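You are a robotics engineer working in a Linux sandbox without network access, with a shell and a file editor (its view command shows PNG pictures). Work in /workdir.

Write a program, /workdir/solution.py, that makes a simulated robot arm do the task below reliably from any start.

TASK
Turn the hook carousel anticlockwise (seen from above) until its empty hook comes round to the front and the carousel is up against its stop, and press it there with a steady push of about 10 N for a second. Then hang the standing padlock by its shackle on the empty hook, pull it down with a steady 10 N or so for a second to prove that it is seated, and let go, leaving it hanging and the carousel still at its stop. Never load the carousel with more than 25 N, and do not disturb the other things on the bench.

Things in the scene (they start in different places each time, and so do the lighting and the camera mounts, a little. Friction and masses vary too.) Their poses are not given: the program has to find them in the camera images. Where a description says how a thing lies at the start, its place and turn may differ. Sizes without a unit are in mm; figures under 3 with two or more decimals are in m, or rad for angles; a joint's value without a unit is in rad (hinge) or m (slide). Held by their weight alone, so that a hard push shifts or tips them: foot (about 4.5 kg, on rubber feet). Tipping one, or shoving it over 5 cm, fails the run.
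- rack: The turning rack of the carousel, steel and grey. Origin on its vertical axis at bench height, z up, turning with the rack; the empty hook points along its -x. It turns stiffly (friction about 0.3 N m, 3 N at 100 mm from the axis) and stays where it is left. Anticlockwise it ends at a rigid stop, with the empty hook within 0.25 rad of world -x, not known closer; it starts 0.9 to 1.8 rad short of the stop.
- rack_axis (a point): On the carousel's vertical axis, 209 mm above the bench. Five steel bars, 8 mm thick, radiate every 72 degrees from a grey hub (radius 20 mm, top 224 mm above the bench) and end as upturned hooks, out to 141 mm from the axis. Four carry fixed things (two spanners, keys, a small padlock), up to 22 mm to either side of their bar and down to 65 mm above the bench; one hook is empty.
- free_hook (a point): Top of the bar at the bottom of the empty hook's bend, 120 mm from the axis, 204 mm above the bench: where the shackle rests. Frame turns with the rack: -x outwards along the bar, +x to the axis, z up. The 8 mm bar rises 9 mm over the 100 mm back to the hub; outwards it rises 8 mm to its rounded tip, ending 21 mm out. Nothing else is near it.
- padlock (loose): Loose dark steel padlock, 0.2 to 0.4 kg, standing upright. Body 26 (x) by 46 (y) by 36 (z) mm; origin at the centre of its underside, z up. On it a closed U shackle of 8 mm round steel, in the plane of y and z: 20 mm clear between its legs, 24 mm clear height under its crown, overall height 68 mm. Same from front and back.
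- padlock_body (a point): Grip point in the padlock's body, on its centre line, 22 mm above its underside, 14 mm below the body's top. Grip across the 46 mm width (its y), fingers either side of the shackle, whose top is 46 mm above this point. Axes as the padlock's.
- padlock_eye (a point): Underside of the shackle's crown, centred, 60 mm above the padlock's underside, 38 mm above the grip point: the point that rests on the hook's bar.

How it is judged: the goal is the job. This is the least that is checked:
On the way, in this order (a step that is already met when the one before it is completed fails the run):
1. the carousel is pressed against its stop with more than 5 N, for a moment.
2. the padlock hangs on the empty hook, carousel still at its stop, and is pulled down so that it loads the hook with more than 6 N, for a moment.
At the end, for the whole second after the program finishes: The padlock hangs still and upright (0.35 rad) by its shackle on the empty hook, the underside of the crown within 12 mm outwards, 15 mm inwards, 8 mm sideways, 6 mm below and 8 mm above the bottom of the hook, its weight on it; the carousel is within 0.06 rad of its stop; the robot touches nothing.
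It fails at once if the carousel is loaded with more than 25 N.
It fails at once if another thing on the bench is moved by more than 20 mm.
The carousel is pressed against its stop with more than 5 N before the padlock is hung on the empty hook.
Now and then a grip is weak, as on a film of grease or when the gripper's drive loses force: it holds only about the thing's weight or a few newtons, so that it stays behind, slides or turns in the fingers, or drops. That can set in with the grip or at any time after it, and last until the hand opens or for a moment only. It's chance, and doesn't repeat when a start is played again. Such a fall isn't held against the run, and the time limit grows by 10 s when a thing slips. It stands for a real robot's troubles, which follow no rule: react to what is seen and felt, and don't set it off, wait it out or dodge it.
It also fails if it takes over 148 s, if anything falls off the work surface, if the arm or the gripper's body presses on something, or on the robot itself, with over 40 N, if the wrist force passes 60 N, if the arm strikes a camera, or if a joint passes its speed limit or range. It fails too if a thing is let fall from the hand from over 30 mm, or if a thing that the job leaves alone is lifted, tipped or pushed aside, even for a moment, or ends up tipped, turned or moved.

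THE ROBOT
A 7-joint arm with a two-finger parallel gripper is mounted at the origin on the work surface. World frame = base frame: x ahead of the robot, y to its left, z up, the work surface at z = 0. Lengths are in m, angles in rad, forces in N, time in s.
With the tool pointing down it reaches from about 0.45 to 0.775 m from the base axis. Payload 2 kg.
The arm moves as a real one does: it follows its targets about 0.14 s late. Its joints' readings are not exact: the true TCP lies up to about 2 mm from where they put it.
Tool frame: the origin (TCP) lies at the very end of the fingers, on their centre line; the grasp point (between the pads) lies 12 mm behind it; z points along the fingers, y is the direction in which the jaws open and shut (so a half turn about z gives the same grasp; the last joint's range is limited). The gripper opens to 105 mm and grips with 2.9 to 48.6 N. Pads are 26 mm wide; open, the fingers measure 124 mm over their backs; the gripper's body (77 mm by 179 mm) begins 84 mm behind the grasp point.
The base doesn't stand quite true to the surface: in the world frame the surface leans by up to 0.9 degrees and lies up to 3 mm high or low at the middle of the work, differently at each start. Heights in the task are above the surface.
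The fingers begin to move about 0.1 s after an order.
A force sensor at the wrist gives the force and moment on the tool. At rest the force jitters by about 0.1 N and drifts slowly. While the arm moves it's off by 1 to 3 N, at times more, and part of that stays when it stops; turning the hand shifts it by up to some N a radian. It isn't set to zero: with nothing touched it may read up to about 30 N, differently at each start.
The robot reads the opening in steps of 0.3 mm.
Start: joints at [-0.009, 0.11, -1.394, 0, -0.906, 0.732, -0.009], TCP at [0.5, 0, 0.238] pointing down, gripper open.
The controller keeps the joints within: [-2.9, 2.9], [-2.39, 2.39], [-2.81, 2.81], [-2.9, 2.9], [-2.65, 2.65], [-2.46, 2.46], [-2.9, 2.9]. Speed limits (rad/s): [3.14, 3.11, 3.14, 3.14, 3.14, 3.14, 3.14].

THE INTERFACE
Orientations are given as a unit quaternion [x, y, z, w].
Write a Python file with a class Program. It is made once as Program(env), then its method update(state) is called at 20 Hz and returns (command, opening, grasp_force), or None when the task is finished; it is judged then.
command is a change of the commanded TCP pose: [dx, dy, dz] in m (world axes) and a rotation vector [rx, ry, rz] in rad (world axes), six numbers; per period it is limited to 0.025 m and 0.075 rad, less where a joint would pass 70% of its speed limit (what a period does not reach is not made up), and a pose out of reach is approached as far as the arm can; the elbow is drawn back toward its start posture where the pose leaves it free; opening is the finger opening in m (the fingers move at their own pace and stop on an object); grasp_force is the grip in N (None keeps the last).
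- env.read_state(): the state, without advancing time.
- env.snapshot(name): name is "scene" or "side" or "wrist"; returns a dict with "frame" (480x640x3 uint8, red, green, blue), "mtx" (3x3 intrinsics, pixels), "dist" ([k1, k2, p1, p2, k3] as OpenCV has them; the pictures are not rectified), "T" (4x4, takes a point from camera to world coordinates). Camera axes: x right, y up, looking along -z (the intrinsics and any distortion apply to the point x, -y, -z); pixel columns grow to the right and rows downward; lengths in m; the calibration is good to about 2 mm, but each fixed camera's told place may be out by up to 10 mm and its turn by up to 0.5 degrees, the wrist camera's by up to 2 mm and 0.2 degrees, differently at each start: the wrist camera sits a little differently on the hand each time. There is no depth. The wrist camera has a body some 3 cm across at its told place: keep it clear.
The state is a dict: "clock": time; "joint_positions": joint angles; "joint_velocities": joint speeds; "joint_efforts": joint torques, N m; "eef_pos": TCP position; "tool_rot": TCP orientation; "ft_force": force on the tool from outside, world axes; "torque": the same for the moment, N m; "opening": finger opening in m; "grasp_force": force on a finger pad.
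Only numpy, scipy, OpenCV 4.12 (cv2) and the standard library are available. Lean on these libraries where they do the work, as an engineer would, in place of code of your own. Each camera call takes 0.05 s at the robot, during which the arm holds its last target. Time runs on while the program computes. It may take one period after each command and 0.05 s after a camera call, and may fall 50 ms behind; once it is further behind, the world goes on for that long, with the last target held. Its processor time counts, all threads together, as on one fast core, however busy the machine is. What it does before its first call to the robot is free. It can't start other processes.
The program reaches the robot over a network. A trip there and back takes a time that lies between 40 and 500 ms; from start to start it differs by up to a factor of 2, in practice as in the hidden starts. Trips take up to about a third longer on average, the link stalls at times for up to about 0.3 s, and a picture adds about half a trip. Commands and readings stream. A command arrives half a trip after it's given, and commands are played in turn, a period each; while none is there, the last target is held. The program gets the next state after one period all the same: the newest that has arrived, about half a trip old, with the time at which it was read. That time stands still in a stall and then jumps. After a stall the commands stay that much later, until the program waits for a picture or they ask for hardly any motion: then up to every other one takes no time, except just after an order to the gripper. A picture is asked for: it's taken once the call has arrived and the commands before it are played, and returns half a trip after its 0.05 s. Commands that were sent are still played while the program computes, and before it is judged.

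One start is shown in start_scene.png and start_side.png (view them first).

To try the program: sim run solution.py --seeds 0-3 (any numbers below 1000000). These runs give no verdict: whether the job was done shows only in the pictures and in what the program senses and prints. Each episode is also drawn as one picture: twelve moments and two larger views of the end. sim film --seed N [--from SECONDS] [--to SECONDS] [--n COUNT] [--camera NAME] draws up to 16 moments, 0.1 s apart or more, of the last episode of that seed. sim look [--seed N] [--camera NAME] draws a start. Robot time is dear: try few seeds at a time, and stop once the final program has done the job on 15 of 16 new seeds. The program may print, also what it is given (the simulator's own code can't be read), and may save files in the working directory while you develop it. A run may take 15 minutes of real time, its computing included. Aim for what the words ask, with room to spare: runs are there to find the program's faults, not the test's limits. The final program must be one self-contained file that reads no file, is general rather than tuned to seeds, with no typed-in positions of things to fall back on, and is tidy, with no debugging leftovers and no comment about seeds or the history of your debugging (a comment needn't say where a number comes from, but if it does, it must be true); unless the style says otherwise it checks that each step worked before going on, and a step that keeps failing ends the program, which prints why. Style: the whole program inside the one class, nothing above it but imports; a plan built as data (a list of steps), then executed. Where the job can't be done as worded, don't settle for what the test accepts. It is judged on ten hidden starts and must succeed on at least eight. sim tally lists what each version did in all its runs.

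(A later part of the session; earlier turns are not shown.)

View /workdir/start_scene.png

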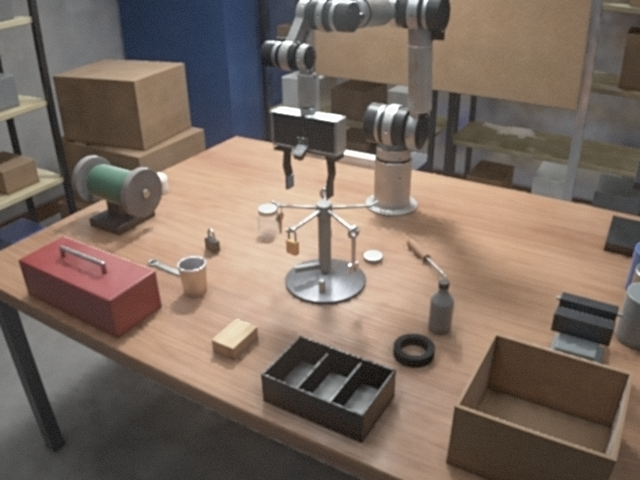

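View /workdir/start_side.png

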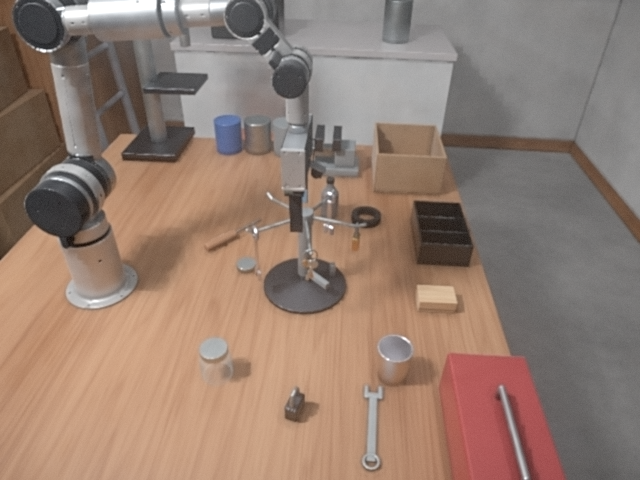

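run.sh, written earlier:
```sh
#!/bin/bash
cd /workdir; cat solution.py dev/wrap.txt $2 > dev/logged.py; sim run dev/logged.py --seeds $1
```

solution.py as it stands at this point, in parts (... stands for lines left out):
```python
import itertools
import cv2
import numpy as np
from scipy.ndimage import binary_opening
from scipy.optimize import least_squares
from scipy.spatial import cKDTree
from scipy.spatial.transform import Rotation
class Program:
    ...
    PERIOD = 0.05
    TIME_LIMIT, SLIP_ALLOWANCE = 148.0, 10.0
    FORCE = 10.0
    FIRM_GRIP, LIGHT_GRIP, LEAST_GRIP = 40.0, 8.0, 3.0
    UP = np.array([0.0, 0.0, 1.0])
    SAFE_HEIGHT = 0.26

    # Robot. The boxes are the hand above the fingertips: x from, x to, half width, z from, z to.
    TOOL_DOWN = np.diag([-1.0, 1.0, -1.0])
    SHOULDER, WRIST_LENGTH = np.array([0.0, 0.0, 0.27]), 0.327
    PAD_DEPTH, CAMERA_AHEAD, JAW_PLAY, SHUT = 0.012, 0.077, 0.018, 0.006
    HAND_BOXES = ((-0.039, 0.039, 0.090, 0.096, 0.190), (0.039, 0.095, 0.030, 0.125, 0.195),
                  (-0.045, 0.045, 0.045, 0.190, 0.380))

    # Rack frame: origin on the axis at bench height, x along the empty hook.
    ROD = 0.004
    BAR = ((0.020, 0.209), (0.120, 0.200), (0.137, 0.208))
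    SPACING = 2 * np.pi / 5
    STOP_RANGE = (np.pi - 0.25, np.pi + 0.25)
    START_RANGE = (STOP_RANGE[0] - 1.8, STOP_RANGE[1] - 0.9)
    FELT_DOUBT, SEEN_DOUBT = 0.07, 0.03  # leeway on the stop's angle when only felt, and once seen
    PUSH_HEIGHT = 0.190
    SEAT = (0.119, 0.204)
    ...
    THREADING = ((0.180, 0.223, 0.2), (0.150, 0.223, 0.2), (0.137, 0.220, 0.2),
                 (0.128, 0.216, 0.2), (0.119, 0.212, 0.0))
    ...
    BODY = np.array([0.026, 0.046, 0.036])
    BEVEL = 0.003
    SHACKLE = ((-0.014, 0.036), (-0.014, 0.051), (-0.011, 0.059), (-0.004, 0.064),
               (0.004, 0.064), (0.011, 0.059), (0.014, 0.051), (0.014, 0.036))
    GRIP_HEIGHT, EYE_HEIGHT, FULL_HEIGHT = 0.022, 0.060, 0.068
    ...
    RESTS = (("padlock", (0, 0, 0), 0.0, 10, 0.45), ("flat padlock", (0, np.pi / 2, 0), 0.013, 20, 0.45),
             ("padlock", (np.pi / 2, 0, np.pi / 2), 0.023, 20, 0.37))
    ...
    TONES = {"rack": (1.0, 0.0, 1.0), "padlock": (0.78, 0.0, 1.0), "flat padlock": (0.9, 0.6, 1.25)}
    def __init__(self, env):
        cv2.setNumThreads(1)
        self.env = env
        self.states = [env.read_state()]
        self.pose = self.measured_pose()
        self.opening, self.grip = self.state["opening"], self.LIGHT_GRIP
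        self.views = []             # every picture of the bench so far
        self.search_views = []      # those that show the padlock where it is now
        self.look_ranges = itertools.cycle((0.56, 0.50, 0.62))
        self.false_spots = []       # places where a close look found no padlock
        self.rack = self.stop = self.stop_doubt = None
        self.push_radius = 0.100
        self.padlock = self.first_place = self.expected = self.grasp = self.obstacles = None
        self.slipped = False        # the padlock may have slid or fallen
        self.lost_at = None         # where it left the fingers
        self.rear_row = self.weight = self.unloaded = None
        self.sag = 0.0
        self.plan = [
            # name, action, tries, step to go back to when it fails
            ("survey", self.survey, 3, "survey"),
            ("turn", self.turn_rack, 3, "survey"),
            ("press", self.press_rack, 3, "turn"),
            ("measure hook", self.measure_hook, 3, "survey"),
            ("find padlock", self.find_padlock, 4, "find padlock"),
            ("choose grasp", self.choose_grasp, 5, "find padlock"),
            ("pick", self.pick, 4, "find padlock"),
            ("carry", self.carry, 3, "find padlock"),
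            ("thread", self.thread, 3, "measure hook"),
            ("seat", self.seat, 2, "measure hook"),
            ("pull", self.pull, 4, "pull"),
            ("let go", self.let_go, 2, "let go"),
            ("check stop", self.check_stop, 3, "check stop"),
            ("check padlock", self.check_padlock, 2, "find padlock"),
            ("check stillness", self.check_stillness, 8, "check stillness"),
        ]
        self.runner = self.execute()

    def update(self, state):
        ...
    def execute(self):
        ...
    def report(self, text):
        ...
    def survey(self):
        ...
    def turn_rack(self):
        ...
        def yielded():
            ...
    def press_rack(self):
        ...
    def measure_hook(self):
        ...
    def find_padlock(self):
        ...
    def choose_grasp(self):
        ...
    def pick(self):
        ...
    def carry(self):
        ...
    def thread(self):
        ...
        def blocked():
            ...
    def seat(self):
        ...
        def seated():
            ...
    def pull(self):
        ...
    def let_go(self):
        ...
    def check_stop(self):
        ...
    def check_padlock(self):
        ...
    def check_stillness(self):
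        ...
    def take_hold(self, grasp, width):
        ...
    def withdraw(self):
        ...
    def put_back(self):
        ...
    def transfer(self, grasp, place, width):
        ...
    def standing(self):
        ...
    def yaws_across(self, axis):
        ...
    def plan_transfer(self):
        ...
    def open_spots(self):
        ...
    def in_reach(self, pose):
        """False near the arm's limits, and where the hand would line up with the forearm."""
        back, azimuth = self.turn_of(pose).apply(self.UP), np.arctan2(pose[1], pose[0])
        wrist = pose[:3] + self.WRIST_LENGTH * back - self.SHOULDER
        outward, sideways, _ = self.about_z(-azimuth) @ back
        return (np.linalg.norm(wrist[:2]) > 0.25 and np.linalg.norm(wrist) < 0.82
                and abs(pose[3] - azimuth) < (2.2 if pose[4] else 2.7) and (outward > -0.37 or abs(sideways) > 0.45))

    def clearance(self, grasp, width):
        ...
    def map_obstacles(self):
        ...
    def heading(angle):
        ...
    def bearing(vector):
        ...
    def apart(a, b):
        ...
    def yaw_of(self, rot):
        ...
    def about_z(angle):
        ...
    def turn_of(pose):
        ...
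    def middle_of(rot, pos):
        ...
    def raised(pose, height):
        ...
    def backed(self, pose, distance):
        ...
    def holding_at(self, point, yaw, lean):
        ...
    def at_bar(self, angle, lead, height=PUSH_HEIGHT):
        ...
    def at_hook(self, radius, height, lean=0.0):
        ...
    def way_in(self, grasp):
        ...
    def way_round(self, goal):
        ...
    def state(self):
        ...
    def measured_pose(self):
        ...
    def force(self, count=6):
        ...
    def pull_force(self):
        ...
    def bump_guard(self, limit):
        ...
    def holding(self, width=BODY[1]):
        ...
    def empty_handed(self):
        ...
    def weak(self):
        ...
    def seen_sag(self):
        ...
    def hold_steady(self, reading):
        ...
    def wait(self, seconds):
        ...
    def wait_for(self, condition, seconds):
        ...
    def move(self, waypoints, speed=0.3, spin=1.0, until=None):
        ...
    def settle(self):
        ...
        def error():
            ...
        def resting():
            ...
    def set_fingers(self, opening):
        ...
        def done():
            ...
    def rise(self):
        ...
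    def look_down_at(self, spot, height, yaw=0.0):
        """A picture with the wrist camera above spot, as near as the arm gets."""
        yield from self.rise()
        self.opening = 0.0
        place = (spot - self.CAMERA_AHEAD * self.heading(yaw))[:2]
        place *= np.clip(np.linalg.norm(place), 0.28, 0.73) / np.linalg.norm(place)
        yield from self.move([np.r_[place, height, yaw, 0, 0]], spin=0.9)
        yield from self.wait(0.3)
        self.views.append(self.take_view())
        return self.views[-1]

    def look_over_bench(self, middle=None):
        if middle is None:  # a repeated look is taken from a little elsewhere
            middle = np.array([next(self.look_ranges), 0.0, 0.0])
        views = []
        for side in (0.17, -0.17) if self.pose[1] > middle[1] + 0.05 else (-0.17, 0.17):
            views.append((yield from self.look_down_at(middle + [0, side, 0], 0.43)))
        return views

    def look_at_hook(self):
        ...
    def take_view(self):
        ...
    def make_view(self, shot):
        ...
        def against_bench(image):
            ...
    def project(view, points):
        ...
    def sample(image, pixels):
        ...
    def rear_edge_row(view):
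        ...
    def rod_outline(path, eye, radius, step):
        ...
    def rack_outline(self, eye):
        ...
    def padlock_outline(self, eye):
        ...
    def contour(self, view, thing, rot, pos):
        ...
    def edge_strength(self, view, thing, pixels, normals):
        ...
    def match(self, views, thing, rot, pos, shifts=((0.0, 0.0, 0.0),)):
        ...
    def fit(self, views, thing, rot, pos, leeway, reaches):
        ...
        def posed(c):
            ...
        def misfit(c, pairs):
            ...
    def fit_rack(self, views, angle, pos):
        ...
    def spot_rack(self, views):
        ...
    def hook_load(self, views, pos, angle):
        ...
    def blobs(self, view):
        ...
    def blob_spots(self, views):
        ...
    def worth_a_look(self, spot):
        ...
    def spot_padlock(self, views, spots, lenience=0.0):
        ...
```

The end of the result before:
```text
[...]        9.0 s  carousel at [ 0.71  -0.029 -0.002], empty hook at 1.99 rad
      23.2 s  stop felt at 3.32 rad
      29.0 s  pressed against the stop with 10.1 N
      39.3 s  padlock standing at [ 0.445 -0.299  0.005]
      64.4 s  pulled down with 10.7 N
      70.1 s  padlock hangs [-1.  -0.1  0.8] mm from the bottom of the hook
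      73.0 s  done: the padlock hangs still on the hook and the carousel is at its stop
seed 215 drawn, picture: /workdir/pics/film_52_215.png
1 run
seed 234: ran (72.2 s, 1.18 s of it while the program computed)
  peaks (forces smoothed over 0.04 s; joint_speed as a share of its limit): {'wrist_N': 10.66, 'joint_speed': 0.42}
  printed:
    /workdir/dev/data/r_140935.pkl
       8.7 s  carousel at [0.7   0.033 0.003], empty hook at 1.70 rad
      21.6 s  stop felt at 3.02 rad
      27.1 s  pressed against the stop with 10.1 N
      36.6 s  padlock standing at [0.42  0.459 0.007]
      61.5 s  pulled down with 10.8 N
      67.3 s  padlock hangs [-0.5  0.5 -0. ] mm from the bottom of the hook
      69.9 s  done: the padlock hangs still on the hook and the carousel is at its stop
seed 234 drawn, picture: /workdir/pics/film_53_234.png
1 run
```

```bash
cd /workdir; python3 - <<'E'
s=open('solution.py').read()
def rep(a,b,n=1):
    global s
    assert s.count(a)==n,(a,s.count(a)); s=s.replace(a,b)
rep('''SHOULDER, WRIST_LENGTH = np.array([0.0, 0.0, 0.27]), 0.327''','''SHOULDER, ARM_REACH, WRIST_LENGTH = np.array([0.0, 0.0, 0.27]), 0.82, 0.327''')
rep("np.linalg.norm(wrist) < 0.82","np.linalg.norm(wrist) < self.ARM_REACH")
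rep('''        place *= np.clip(np.linalg.norm(place), 0.28, 0.73) / np.linalg.norm(place)
''','''        reach = min(0.73, np.sqrt(self.ARM_REACH ** 2 - (height + self.WRIST_LENGTH - self.SHOULDER[2]) ** 2))
        place *= np.clip(np.linalg.norm(place), 0.28, reach) / np.linalg.norm(place)
''')
rep('''        if middle is None:  # a repeated look is taken from a little elsewhere
''','''        if middle is None:  # each new look is taken from a little elsewhere
''')
open('solution.py','w').write(s)
E
cat > dev/h4.txt <<'E'

_P3=Program
class Program(_P3):
    def at_bar(s,angle,lead,height=.19):
        p=super().at_bar(angle,lead,height); p[4]=np.interp(np.linalg.norm(p[:2]),[.66,.71],[0,.3]); return p
    def measure_hook(s):
        r=yield from super().measure_hook(); print(r,s.rack[1],s.stop); del s.plan[4:]; return r
E
dev/run.sh 110 dev/h4.txt; dev/run.sh 246; dev/run.sh 223; dev/run.sh 225
```

```text
seed 110: ran (35.06 s, 0.42 s of it while the program computed)
  peaks (forces smoothed over 0.04 s; joint_speed as a share of its limit): {'wrist_N': 12.51, 'joint_speed': 0.38}
  printed:
    /workdir/dev/data/r_361214.pkl
       8.8 s  carousel at [ 0.713 -0.066  0.005], empty hook at 1.56 rad
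      23.1 s  stop felt at 3.14 rad
      28.8 s  pressed against the stop with 10.0 N
    None [ 0.71123605 -0.06560735  0.00342077] 3.145433883718967
      32.8 s  done: the padlock hangs still on the hook and the carousel is at its stop
seed 110 drawn, picture: /workdir/pics/film_54_110.png
1 run
seed 246: ran (75.15 s, 1.35 s of it while the program computed)
  peaks (forces smoothed over 0.04 s; joint_speed as a share of its limit): {'wrist_N': 10.47, 'joint_speed': 0.41}
  printed:
    /workdir/dev/data/r_433976.pkl
       4.0 s  carousel at [ 0.588  0.11  -0.001], empty hook at 2.15 rad
      15.6 s  stop felt at 3.23 rad
      20.9 s  pressed against the stop with 9.9 N
      30.0 s  padlock standing at [ 0.362  0.389 -0.001]
      41.7 s  the padlock slid 4 mm in the fingers
      55.1 s  'pull': the grip did not hold a steady pull; back to 'pull'
      61.9 s  'pull': the grip did not hold a steady pull; back to 'pull'
      66.0 s  pulled down with 9.6 N
      71.3 s  padlock hangs [-0.7  0.7  0.1] mm from the bottom of the hook
      73.2 s  done: the padlock hangs still on the hook and the carousel is at its stop
seed 246 drawn, picture: /workdir/pics/film_55_246.png
1 run
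seed 223: ran (68.67 s, 0.91 s of it while the program computed)
  peaks (forces smoothed over 0.04 s; joint_speed as a share of its limit): {'wrist_N': 12.34, 'joint_speed': 0.28}
  printed:
    /workdir/dev/data/r_172434.pkl
       4.2 s  carousel at [ 0.494 -0.094 -0.001], empty hook at 1.88 rad
      16.6 s  stop felt at 3.04 rad
      22.2 s  pressed against the stop with 10.1 N
      31.8 s  padlock standing at [ 0.643  0.281 -0.   ]
      57.8 s  pulled down with 10.2 N
      63.9 s  padlock hangs [-0.9  0.1  0.2] mm from the bottom of the hook
      66.4 s  done: the padlock hangs still on the hook and the carousel is at its stop
seed 223 drawn, picture: /workdir/pics/film_56_223.png
1 run
seed 225: ran (74.34 s, 0.95 s of it while the program computed)
  peaks (forces smoothed over 0.04 s; joint_speed as a share of its limit): {'wrist_N': 11.57, 'joint_speed': 0.39}
  printed:
    /workdir/dev/data/r_141160.pkl
       4.2 s  carousel at [ 0.511 -0.036  0.003], empty hook at 1.80 rad
      14.2 s  stop felt at 3.00 rad
      19.3 s  pressed against the stop with 9.9 N
      28.6 s  padlock standing at [ 0.608 -0.382  0.007]
      54.0 s  'pull': the grip did not hold a steady pull; back to 'pull'
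      60.9 s  'pull': the grip did not hold a steady pull; back to 'pull'
      65.0 s  pulled down with 9.8 N
      70.5 s  padlock hangs [-2.   0.9  0.4] mm from the bottom of the hook
      72.4 s  done: the padlock hangs still on the hook and the carousel is at its stop
seed 225 drawn, picture: /workdir/pics/film_57_225.png
1 run
```

```bash
cd /workdir/dev; python3 plot.py data/r_433976.pkl 46 68; cp p.png p1.png; python3 plot.py data/r_141160.pkl 45 67
```

View /workdir/dev/p1.png

View /workdir/dev/p.png

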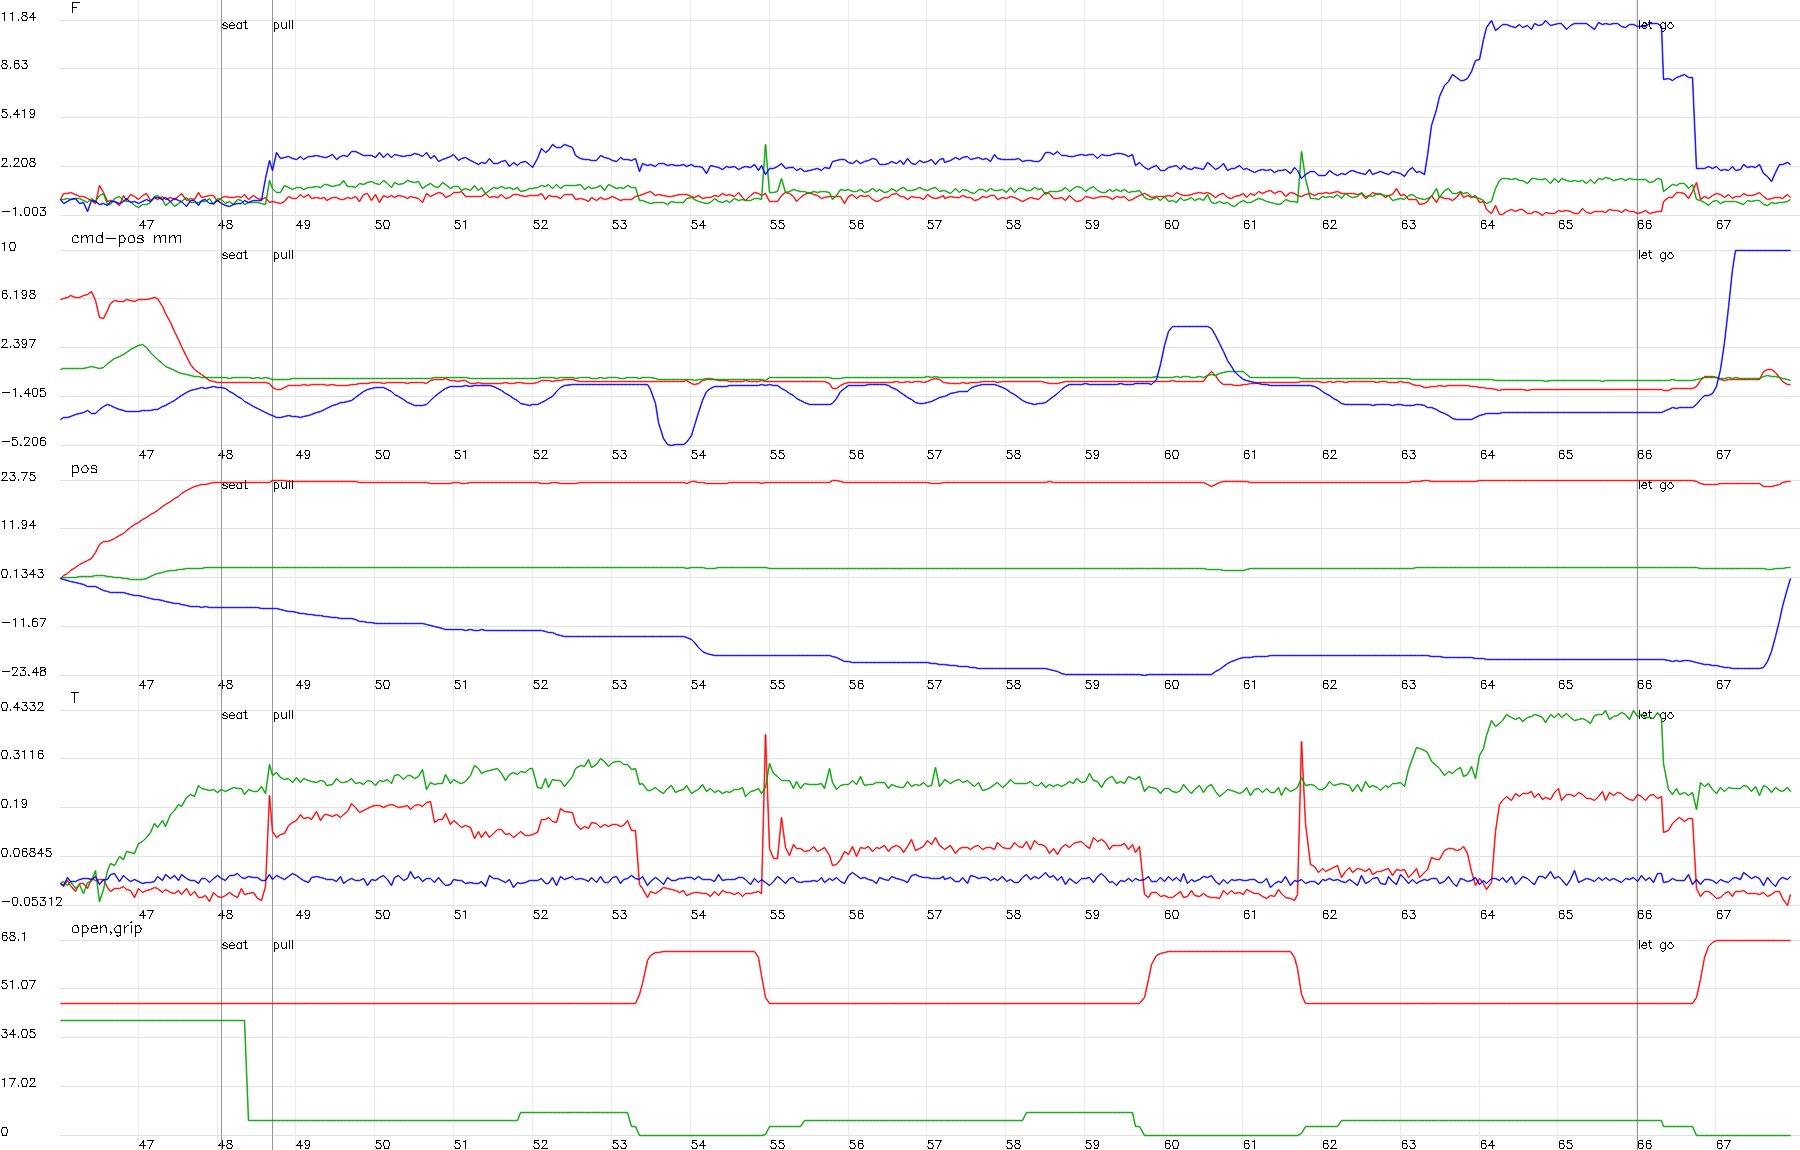

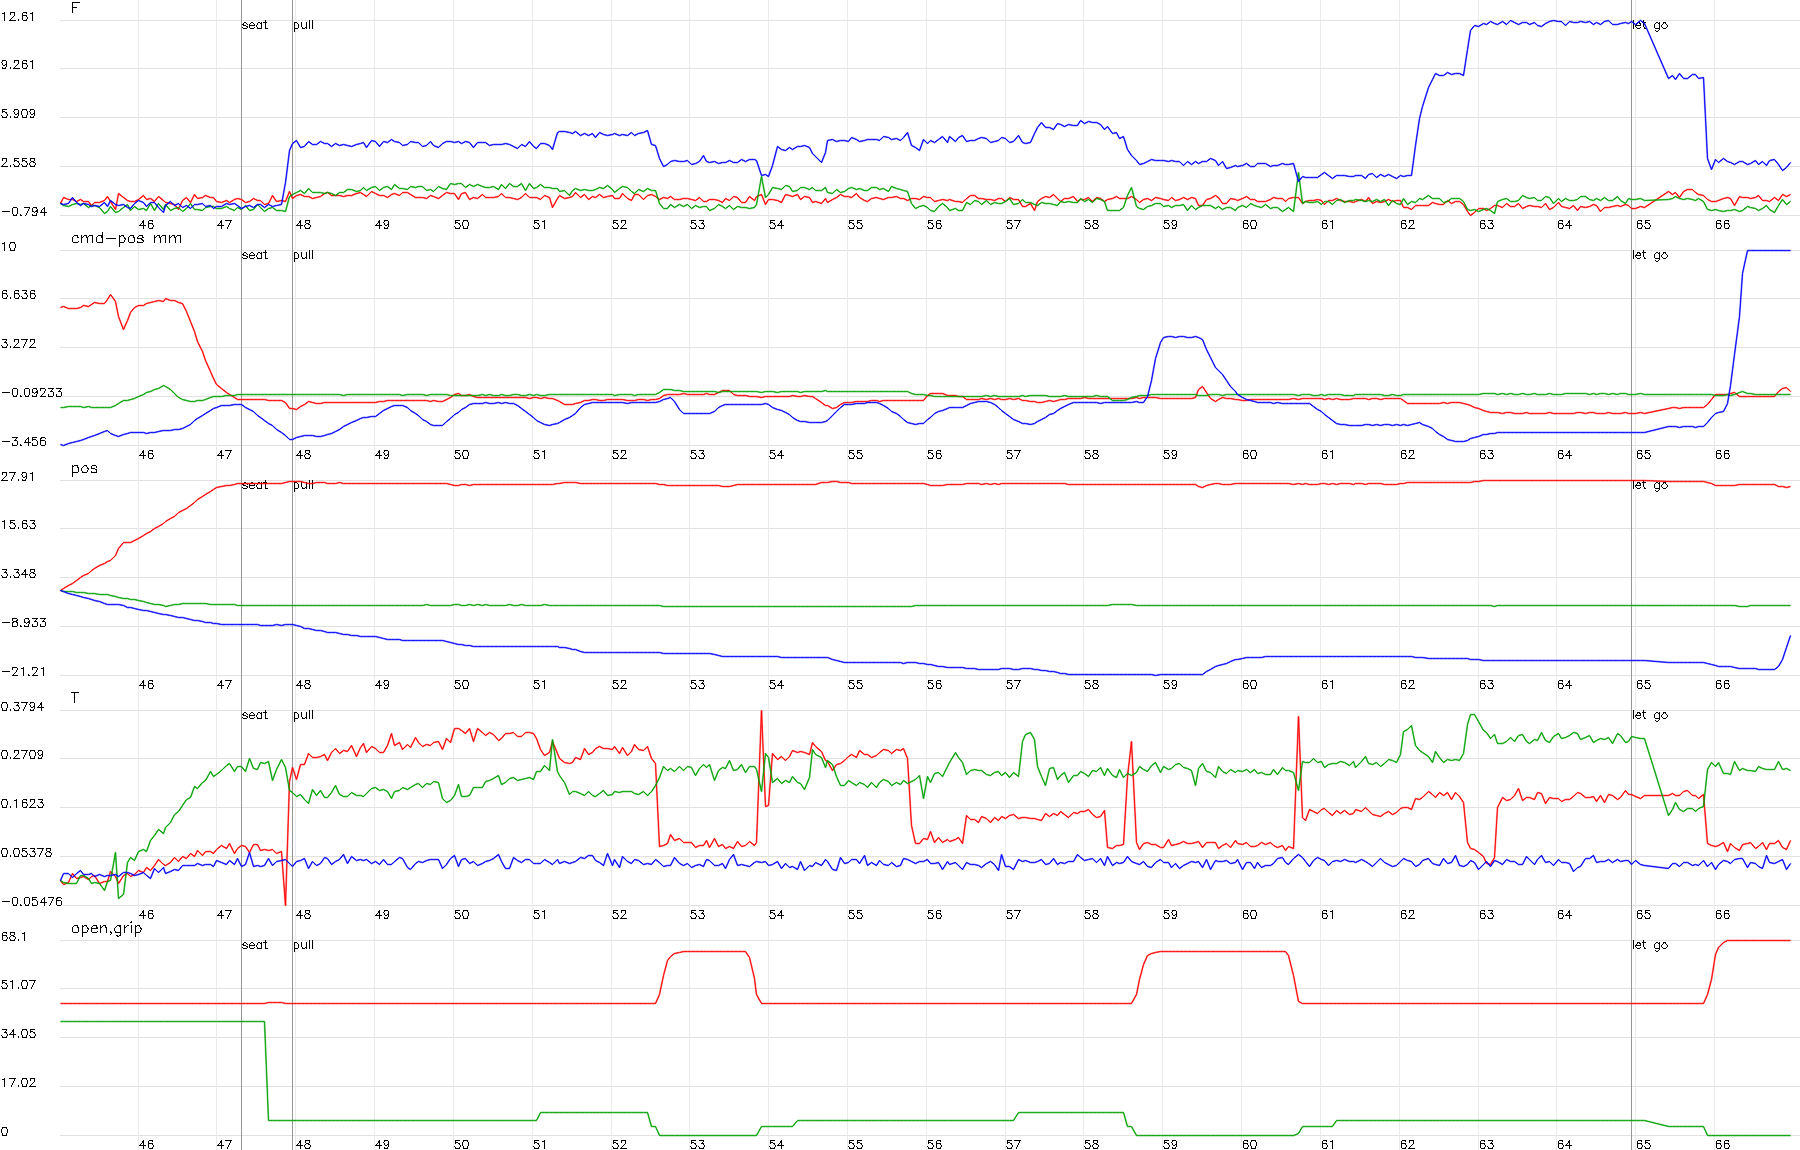

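```bash
cd /workdir; sed -i 's/("pull", self.pull, 4, "pull")/("pull", self.pull, 8, "pull")/' solution.py
python3 - <<'E'
import ast,re
s=open('/workdir/solution.py').read(); t=ast.parse(s)
print([type(n).__name__ for n in t.body])
c=t.body[-1]
names=[n.name for n in c.body if isinstance(n,ast.FunctionDef)]+re.findall(r'\b[A-Z][A-Z_]{2,}\b',s)+re.findall(r'self\.(\w+)',s)
print('used once:',{n for n in names if len(re.findall(r'\b'+n+r'\b',s))<2})
print([l for l in s.splitlines() if re.search(r'seed|debug|open\(|TODO',l)])
E
sed -n 132,160p solution.py; sed -n 208,245p solution.py; md5sum solution.py; sim run solution.py --seeds 300-303
```

```text
['Import', 'Import', 'Import', 'ImportFrom', 'ImportFrom', 'ImportFrom', 'ImportFrom', 'ClassDef']
used once: {'__init__', 'MORPH_OPEN', 'WARP_INVERSE_MAP', 'update', 'MORPH_CLOSE', 'TCP', 'BORDER_CONSTANT'}
[]
    def report(self, text):
        print(f"{self.state['clock']:6.1f} s  {text}")

    # ------------------------------------------------------------ steps: the carousel

    def survey(self):
        views = self.search_views = yield from self.look_over_bench()
        rot, pos, score = self.spot_rack(views)
        if score < 0.3 or pos[0] > views[0]["eye"][0] + 0.06:  # at the far edge of the pictures, or beyond it
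            views = yield from self.look_over_bench(np.array([views[0]["eye"][0] + 0.15, 0.0, 0.0]))
            self.search_views = self.search_views + views
            rot, pos, score = self.spot_rack(views)
        if score < 0.3:
            return "no carousel in sight"
        last = self.START_RANGE[1] if self.rack is None else self.STOP_RANGE[1] + 0.1
        angles = (self.yaw_of(rot) + self.SPACING * np.arange(5)) % (2 * np.pi)
        angles = angles[(angles > self.START_RANGE[0] - 0.05) & (angles < last + 0.05)]
        if len(angles) > 1:
            views = views + [(yield from self.look_down_at(pos + 0.08 * self.heading(angles.mean()), 0.40))]
        angle = min(angles, key=lambda a: self.hook_load(views, pos, a))
        self.rack = (rot @ self.about_z(angle - self.yaw_of(rot)), pos)
        self.report(f"carousel at {pos.round(3)}, empty hook at {angle:.2f} rad")
        return None

    def turn_rack(self):
        """Sweep the empty hook's bar round with one pad, until that finger is forced open."""
        gap, angle = 0.032, self.yaw_of(self.rack[0])
        yield from self.rise()
        self.opening = gap
        rot, pos, score = self.fit_rack(views, self.stop, self.rack[1])
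        if score < 0.3 or abs(self.yaw_of(rot) - self.stop) > self.stop_doubt:
            return "the hook is not seen at the stop"
        self.rack = (rot, pos)
        if self.stop_doubt > self.SEEN_DOUBT:
            self.stop, self.stop_doubt = self.yaw_of(rot), self.SEEN_DOUBT
        return None

    # ------------------------------------------------------------ steps: the padlock

    def find_padlock(self):
        if self.expected is None:
            views = self.search_views or (yield from self.look_over_bench(self.lost_at))
            found = self.spot_padlock(views, [spot for spot in self.blob_spots(views) if self.worth_a_look(spot)], 0.05)
            self.search_views, self.lost_at = [], None
            if found is None:
                return "no padlock in sight"
            self.expected = self.middle_of(*found)
        spot, self.expected = self.expected, None
        yaw = np.arctan2(spot[1], spot[0]) / 2
        outward = np.copysign(1, spot[1] - self.rack[1][1]) * self.heading(yaw + np.pi / 2)
        beside_rack = self.apart(spot, self.rack[1]) < 0.2
        views = []
        for offset in (-0.1, 0.2) if beside_rack else (-0.24, 0.12):
            views.append((yield from self.look_down_at(spot + offset * outward, self.SAFE_HEIGHT, yaw)))
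        spots = [blob for blob in self.blob_spots(views) if self.apart(blob, spot) < 0.08]
        found = self.spot_padlock(views, [spot * [1, 1, 0]] + spots)
        if found is None:
            self.false_spots.append(spot)
            return "the padlock is not clearly seen"
        self.padlock, self.false_spots = found, []
        if self.first_place is None:
            self.first_place = found[1]
        self.obstacles = self.map_obstacles()
        self.report(f"padlock {'standing' if self.standing() else 'lying'} at {found[1].round(3)}")
        return None

    def choose_grasp(self):
6f192f1c405775b7286a2bdc54495355  solution.py
seed 300: ran (69.63 s, 1.22 s of it while the program computed)
  peaks (forces smoothed over 0.04 s; joint_speed as a share of its limit): {'wrist_N': 12.09, 'joint_speed': 0.39}
  printed:
       4.2 s  carousel at [ 0.485 -0.002  0.002], empty hook at 1.90 rad
      15.6 s  stop felt at 2.99 rad
      21.3 s  pressed against the stop with 9.9 N
      30.8 s  padlock standing at [ 0.419  0.303 -0.   ]
      38.3 s  poor grip: 22 N at 46 mm
      58.4 s  pulled down with 9.8 N
      64.6 s  padlock hangs [-1.3  0.8 -0.2] mm from the bottom of the hook
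      67.3 s  done: the padlock hangs still on the hook and the carousel is at its stop
seed 301: ran (70.55 s, 1.53 s of it while the program computed)
  peaks (forces smoothed over 0.04 s; joint_speed as a share of its limit): {'wrist_N': 12.89, 'joint_speed': 0.4}
  printed:
      10.3 s  carousel at [ 0.652 -0.076 -0.003], empty hook at 2.35 rad
      22.3 s  stop felt at 3.36 rad
      27.5 s  pressed against the stop with 10.2 N
      36.6 s  padlock standing at [0.406 0.308 0.001]
      60.6 s  pulled down with 10.7 N
      66.4 s  padlock hangs [-0.8 -0.5  0.3] mm from the bottom of the hook
      68.5 s  done: the padlock hangs still on the hook and the carousel is at its stop
seed 302: ran (67.98 s, 1.24 s of it while the program computed)
  peaks (forces smoothed over 0.04 s; joint_speed as a share of its limit): {'wrist_N': 12.12, 'joint_speed': 0.3}
  printed:
       4.3 s  carousel at [0.503 0.037 0.001], empty hook at 1.54 rad
      18.0 s  stop felt at 3.16 rad
      23.4 s  pressed against the stop with 10.1 N
      33.2 s  padlock standing at [ 0.571 -0.243  0.001]
      57.7 s  pulled down with 10.5 N
      63.3 s  padlock hangs [-0.6 -0.3 -0.5] mm from the bottom of the hook
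      65.8 s  done: the padlock hangs still on the hook and the carousel is at its stop
seed 303: ran (92.08 s, 2.89 s of it while the program computed)
  peaks (forces smoothed over 0.04 s; joint_speed as a share of its limit): {'wrist_N': 10.77, 'joint_speed': 0.42}
  printed:
       8.5 s  carousel at [ 0.633 -0.039 -0.   ], empty hook at 1.96 rad
      19.2 s  stop felt at 3.02 rad
      24.8 s  pressed against the stop with 9.9 N
      34.5 s  padlock standing at [ 0.567  0.383 -0.002]
      45.8 s  'carry': the padlock slipped; back to 'find padlock'
      56.5 s  padlock standing at [ 0.584  0.378 -0.002]
      81.7 s  pulled down with 10.8 N
      87.6 s  padlock hangs [-0.8  0.2 -0.2] mm from the bottom of the hook
      89.9 s  done: the padlock hangs still on the hook and the carousel is at its stop
seed 300 drawn, picture: /workdir/pics/film_61_300.png
seed 301 drawn, picture: /workdir/pics/film_61_301.png
seed 302 drawn, picture: /workdir/pics/film_61_302.png
seed 303 drawn, picture: /workdir/pics/film_61_303.png
4 run
```

View /workdir/pics/film_61_303.png

```bash
cd /workdir; sim film --seed 303 --from 41 --to 46 --n 16 --camera scene; sim run solution.py --seeds 304-307
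```

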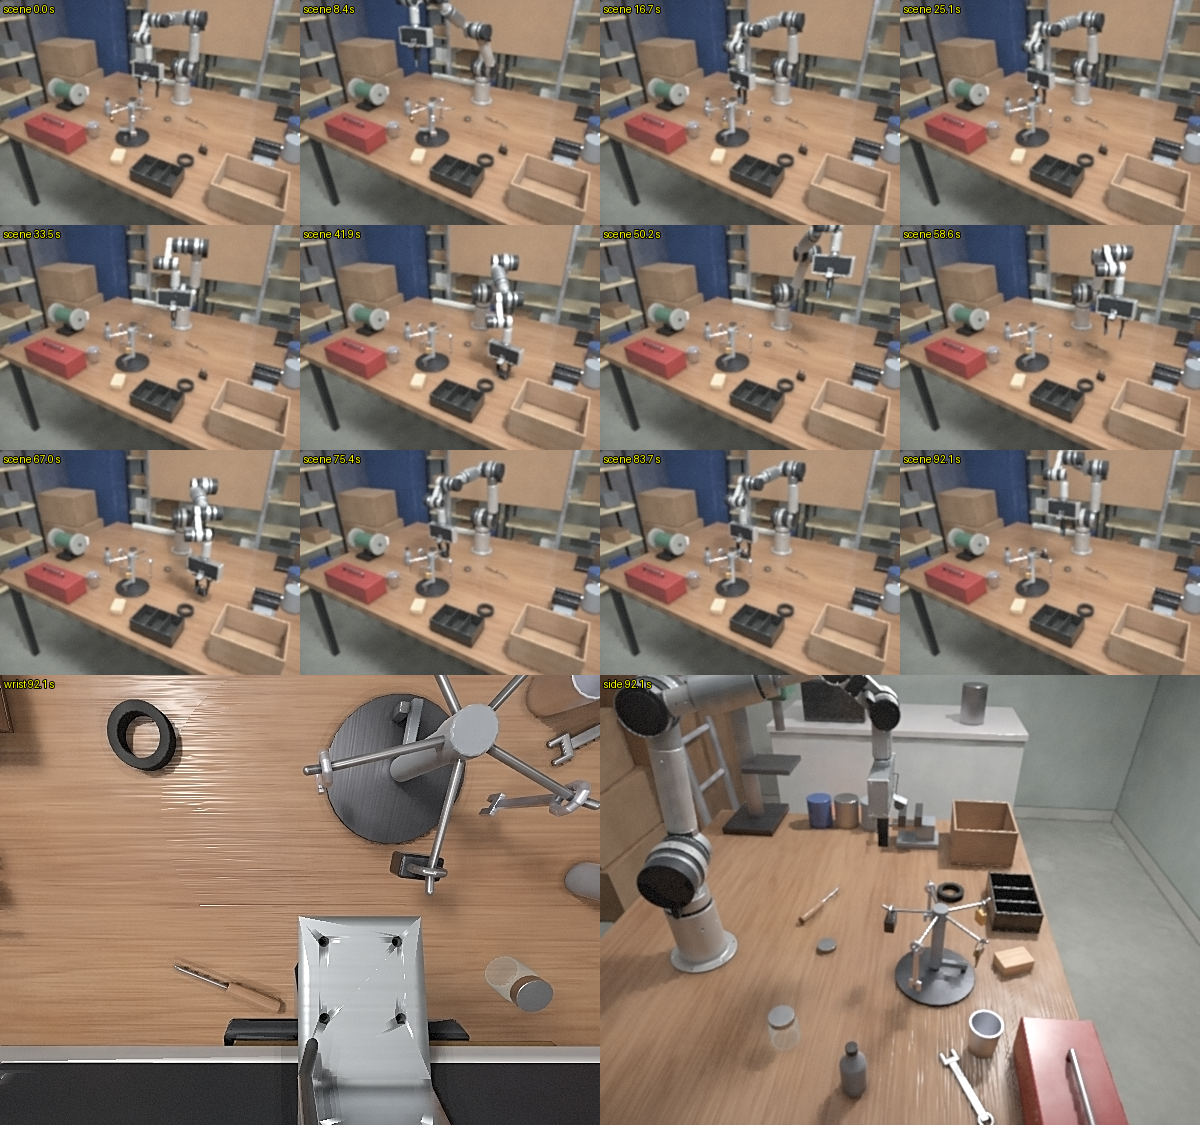

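```text
picture: /workdir/pics/part_0_303.png
seed 304: ran (65.89 s, 1.17 s of it while the program computed)
  peaks (forces smoothed over 0.04 s; joint_speed as a share of its limit): {'wrist_N': 12.29, 'joint_speed': 0.3}
  printed:
       4.0 s  carousel at [0.507 0.022 0.001], empty hook at 1.60 rad
      17.4 s  stop felt at 3.20 rad
      22.9 s  pressed against the stop with 9.8 N
      32.3 s  padlock standing at [ 0.501 -0.404 -0.001]
      56.6 s  pulled down with 9.7 N
      62.0 s  padlock hangs [-0.5  0.4 -0.1] mm from the bottom of the hook
      63.9 s  done: the padlock hangs still on the hook and the carousel is at its stop
seed 305: ran (75.36 s, 2.57 s of it while the program computed)
  peaks (forces smoothed over 0.04 s; joint_speed as a share of its limit): {'wrist_N': 11.48, 'joint_speed': 0.39}
  printed:
       8.8 s  carousel at [ 0.673 -0.012 -0.002], empty hook at 1.44 rad
      23.3 s  stop felt at 3.16 rad
      29.0 s  pressed against the stop with 9.9 N
      39.5 s  padlock standing at [0.572 0.287 0.   ]
      64.3 s  pulled down with 9.4 N
      70.4 s  padlock hangs [-0.6  0.1  0.5] mm from the bottom of the hook
      73.1 s  done: the padlock hangs still on the hook and the carousel is at its stop
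seed 306: ran (65.86 s, 1.27 s of it while the program computed)
  peaks (forces smoothed over 0.04 s; joint_speed as a share of its limit): {'wrist_N': 12.08, 'joint_speed': 0.36}
  printed:
       5.9 s  carousel at [0.49  0.057 0.004], empty hook at 2.39 rad
      16.5 s  stop felt at 3.31 rad
      22.1 s  pressed against the stop with 9.9 N
      31.4 s  padlock standing at [0.486 0.293 0.006]
      55.8 s  pulled down with 10.1 N
      61.4 s  padlock hangs [-0.4 -0.1  0.3] mm from the bottom of the hook
      63.7 s  done: the padlock hangs still on the hook and the carousel is at its stop
seed 307: ran (63.21 s, 1.43 s of it while the program computed)
  peaks (forces smoothed over 0.04 s; joint_speed as a share of its limit): {'wrist_N': 12.28, 'joint_speed': 0.42}
  printed:
       4.0 s  carousel at [0.583 0.092 0.   ], empty hook at 1.76 rad
      17.5 s  stop felt at 3.32 rad
      22.6 s  pressed against the stop with 9.9 N
      31.4 s  padlock standing at [0.493 0.437 0.003]
      54.3 s  pulled down with 10.9 N
      59.5 s  padlock hangs [-0.8  3.2 -1.8] mm from the bottom of the hook
      61.3 s  done: the padlock hangs still on the hook and the carousel is at its stop
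seed 304 drawn, picture: /workdir/pics/film_65_304.png
seed 305 drawn, picture: /workdir/pics/film_65_305.png
seed 306 drawn, picture: /workdir/pics/film_65_306.png
seed 307 drawn, picture: /workdir/pics/film_65_307.png
4 run
```

View /workdir/pics/part_0_303.png

View /workdir/pics/film_65_307.png

```bash
cd /workdir; sim run solution.py --seeds 308-311
```

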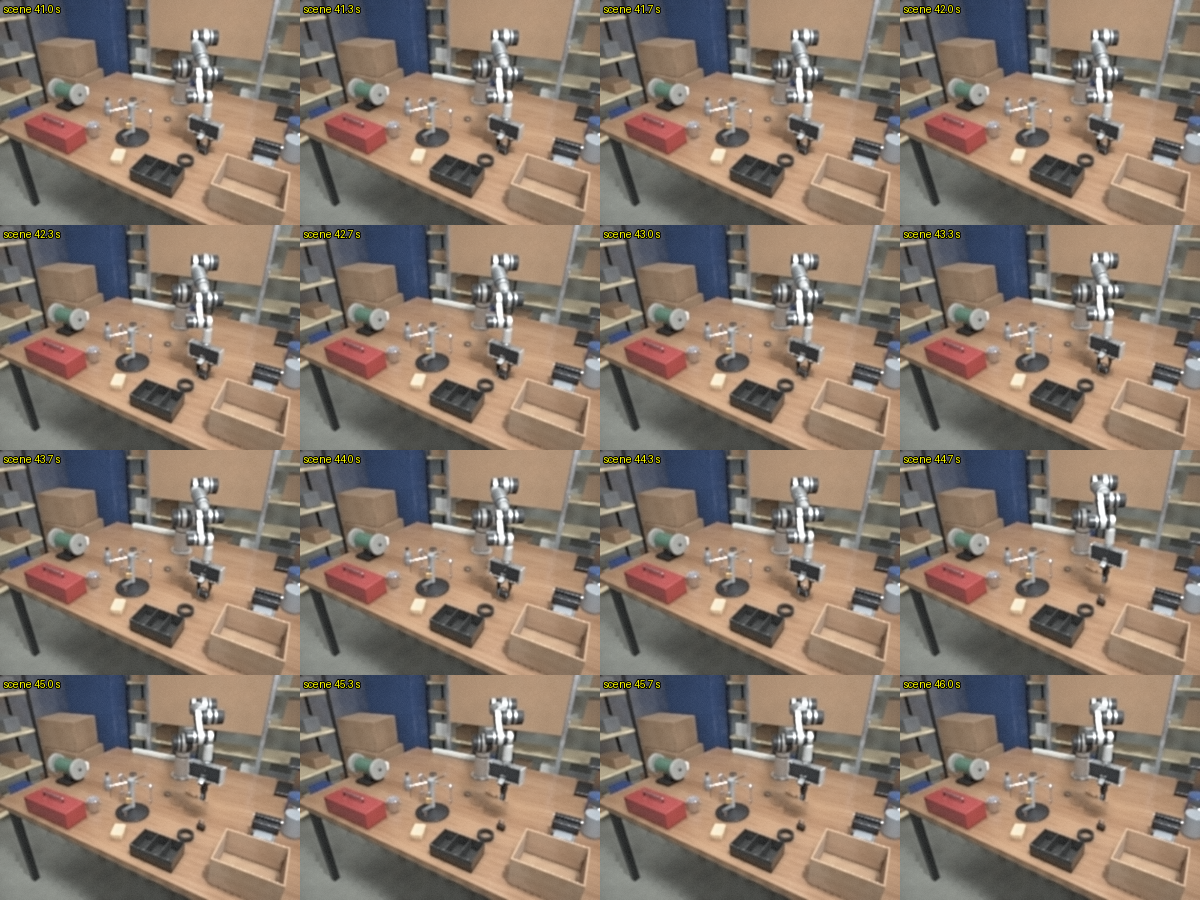

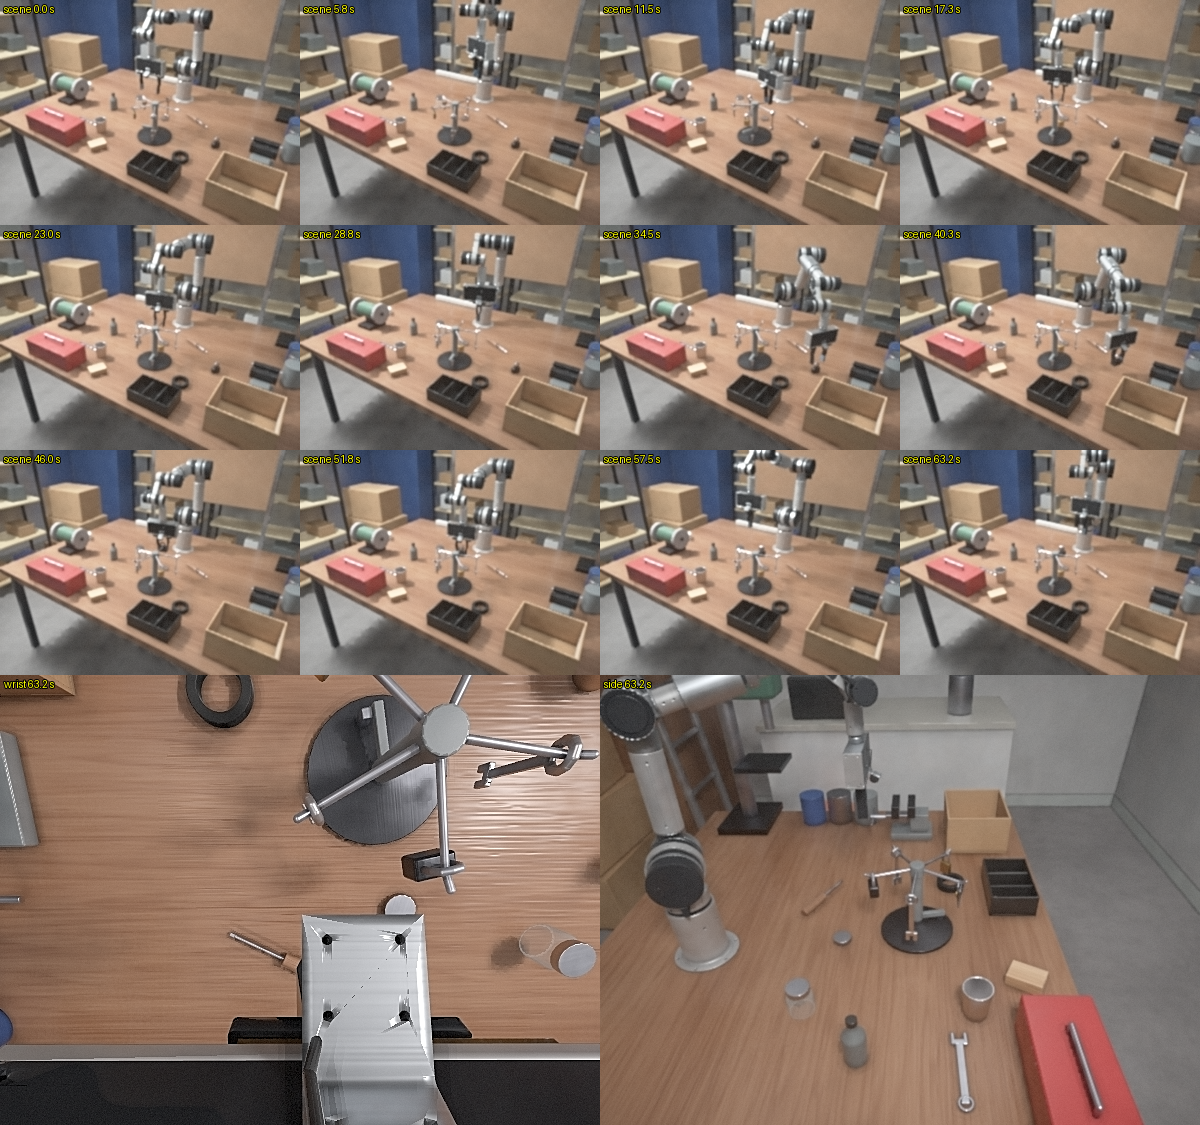

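```text
seed 308: ran (82.93 s, 1.63 s of it while the program computed)
  peaks (forces smoothed over 0.04 s; joint_speed as a share of its limit): {'wrist_N': 12.35, 'joint_speed': 0.37}
  printed:
       9.0 s  carousel at [ 0.691 -0.1    0.002], empty hook at 1.57 rad
      23.1 s  stop felt at 3.15 rad
      28.6 s  pressed against the stop with 10.1 N
      38.4 s  padlock standing at [ 0.381 -0.419  0.   ]
      65.1 s  'pull': the grip did not hold a steady pull; back to 'pull'
      72.0 s  pulled down with 10.0 N
      78.0 s  padlock hangs [-1.1 -1.2  0.1] mm from the bottom of the hook
      80.7 s  done: the padlock hangs still on the hook and the carousel is at its stop
seed 309: ran (67.85 s, 1.04 s of it while the program computed)
  peaks (forces smoothed over 0.04 s; joint_speed as a share of its limit): {'wrist_N': 11.47, 'joint_speed': 0.46}
  printed:
       4.2 s  carousel at [ 0.568  0.058 -0.   ], empty hook at 1.62 rad
      17.6 s  stop felt at 3.20 rad
      22.9 s  pressed against the stop with 9.8 N
      32.4 s  padlock standing at [ 0.444 -0.354 -0.005]
      45.2 s  the padlock slid 4 mm in the fingers
      57.9 s  pulled down with 9.2 N
      63.4 s  padlock hangs [-0.3 -0.5  0.6] mm from the bottom of the hook
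      65.7 s  done: the padlock hangs still on the hook and the carousel is at its stop
seed 310: ran (69.63 s, 2.27 s of it while the program computed)
  peaks (forces smoothed over 0.04 s; joint_speed as a share of its limit): {'wrist_N': 12.44, 'joint_speed': 0.41}
  printed:
       8.4 s  carousel at [ 0.708 -0.005 -0.001], empty hook at 1.66 rad
      21.9 s  stop felt at 3.23 rad
      27.0 s  pressed against the stop with 9.7 N
      36.7 s  padlock standing at [ 0.471 -0.363  0.005]
      60.4 s  pulled down with 9.9 N
      65.7 s  padlock hangs [-0.9 -0.3  0.7] mm from the bottom of the hook
      67.6 s  done: the padlock hangs still on the hook and the carousel is at its stop
seed 311: ran (69.28 s, 1.48 s of it while the program computed)
  peaks (forces smoothed over 0.04 s; joint_speed as a share of its limit): {'wrist_N': 12.58, 'joint_speed': 0.27}
  printed:
       4.4 s  carousel at [ 0.581 -0.059  0.003], empty hook at 1.57 rad
      18.7 s  stop felt at 3.24 rad
      24.1 s  pressed against the stop with 10.0 N
      33.8 s  padlock standing at [ 0.616 -0.284  0.003]
      58.7 s  pulled down with 9.8 N
      64.4 s  padlock hangs [-0.5 -0.3 -0.1] mm from the bottom of the hook
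      67.0 s  done: the padlock hangs still on the hook and the carousel is at its stop
seed 308 drawn, picture: /workdir/pics/film_69_308.png
seed 309 drawn, picture: /workdir/pics/film_69_309.png
seed 310 drawn, picture: /workdir/pics/film_69_310.png
seed 311 drawn, picture: /workdir/pics/film_69_311.png
4 run
```

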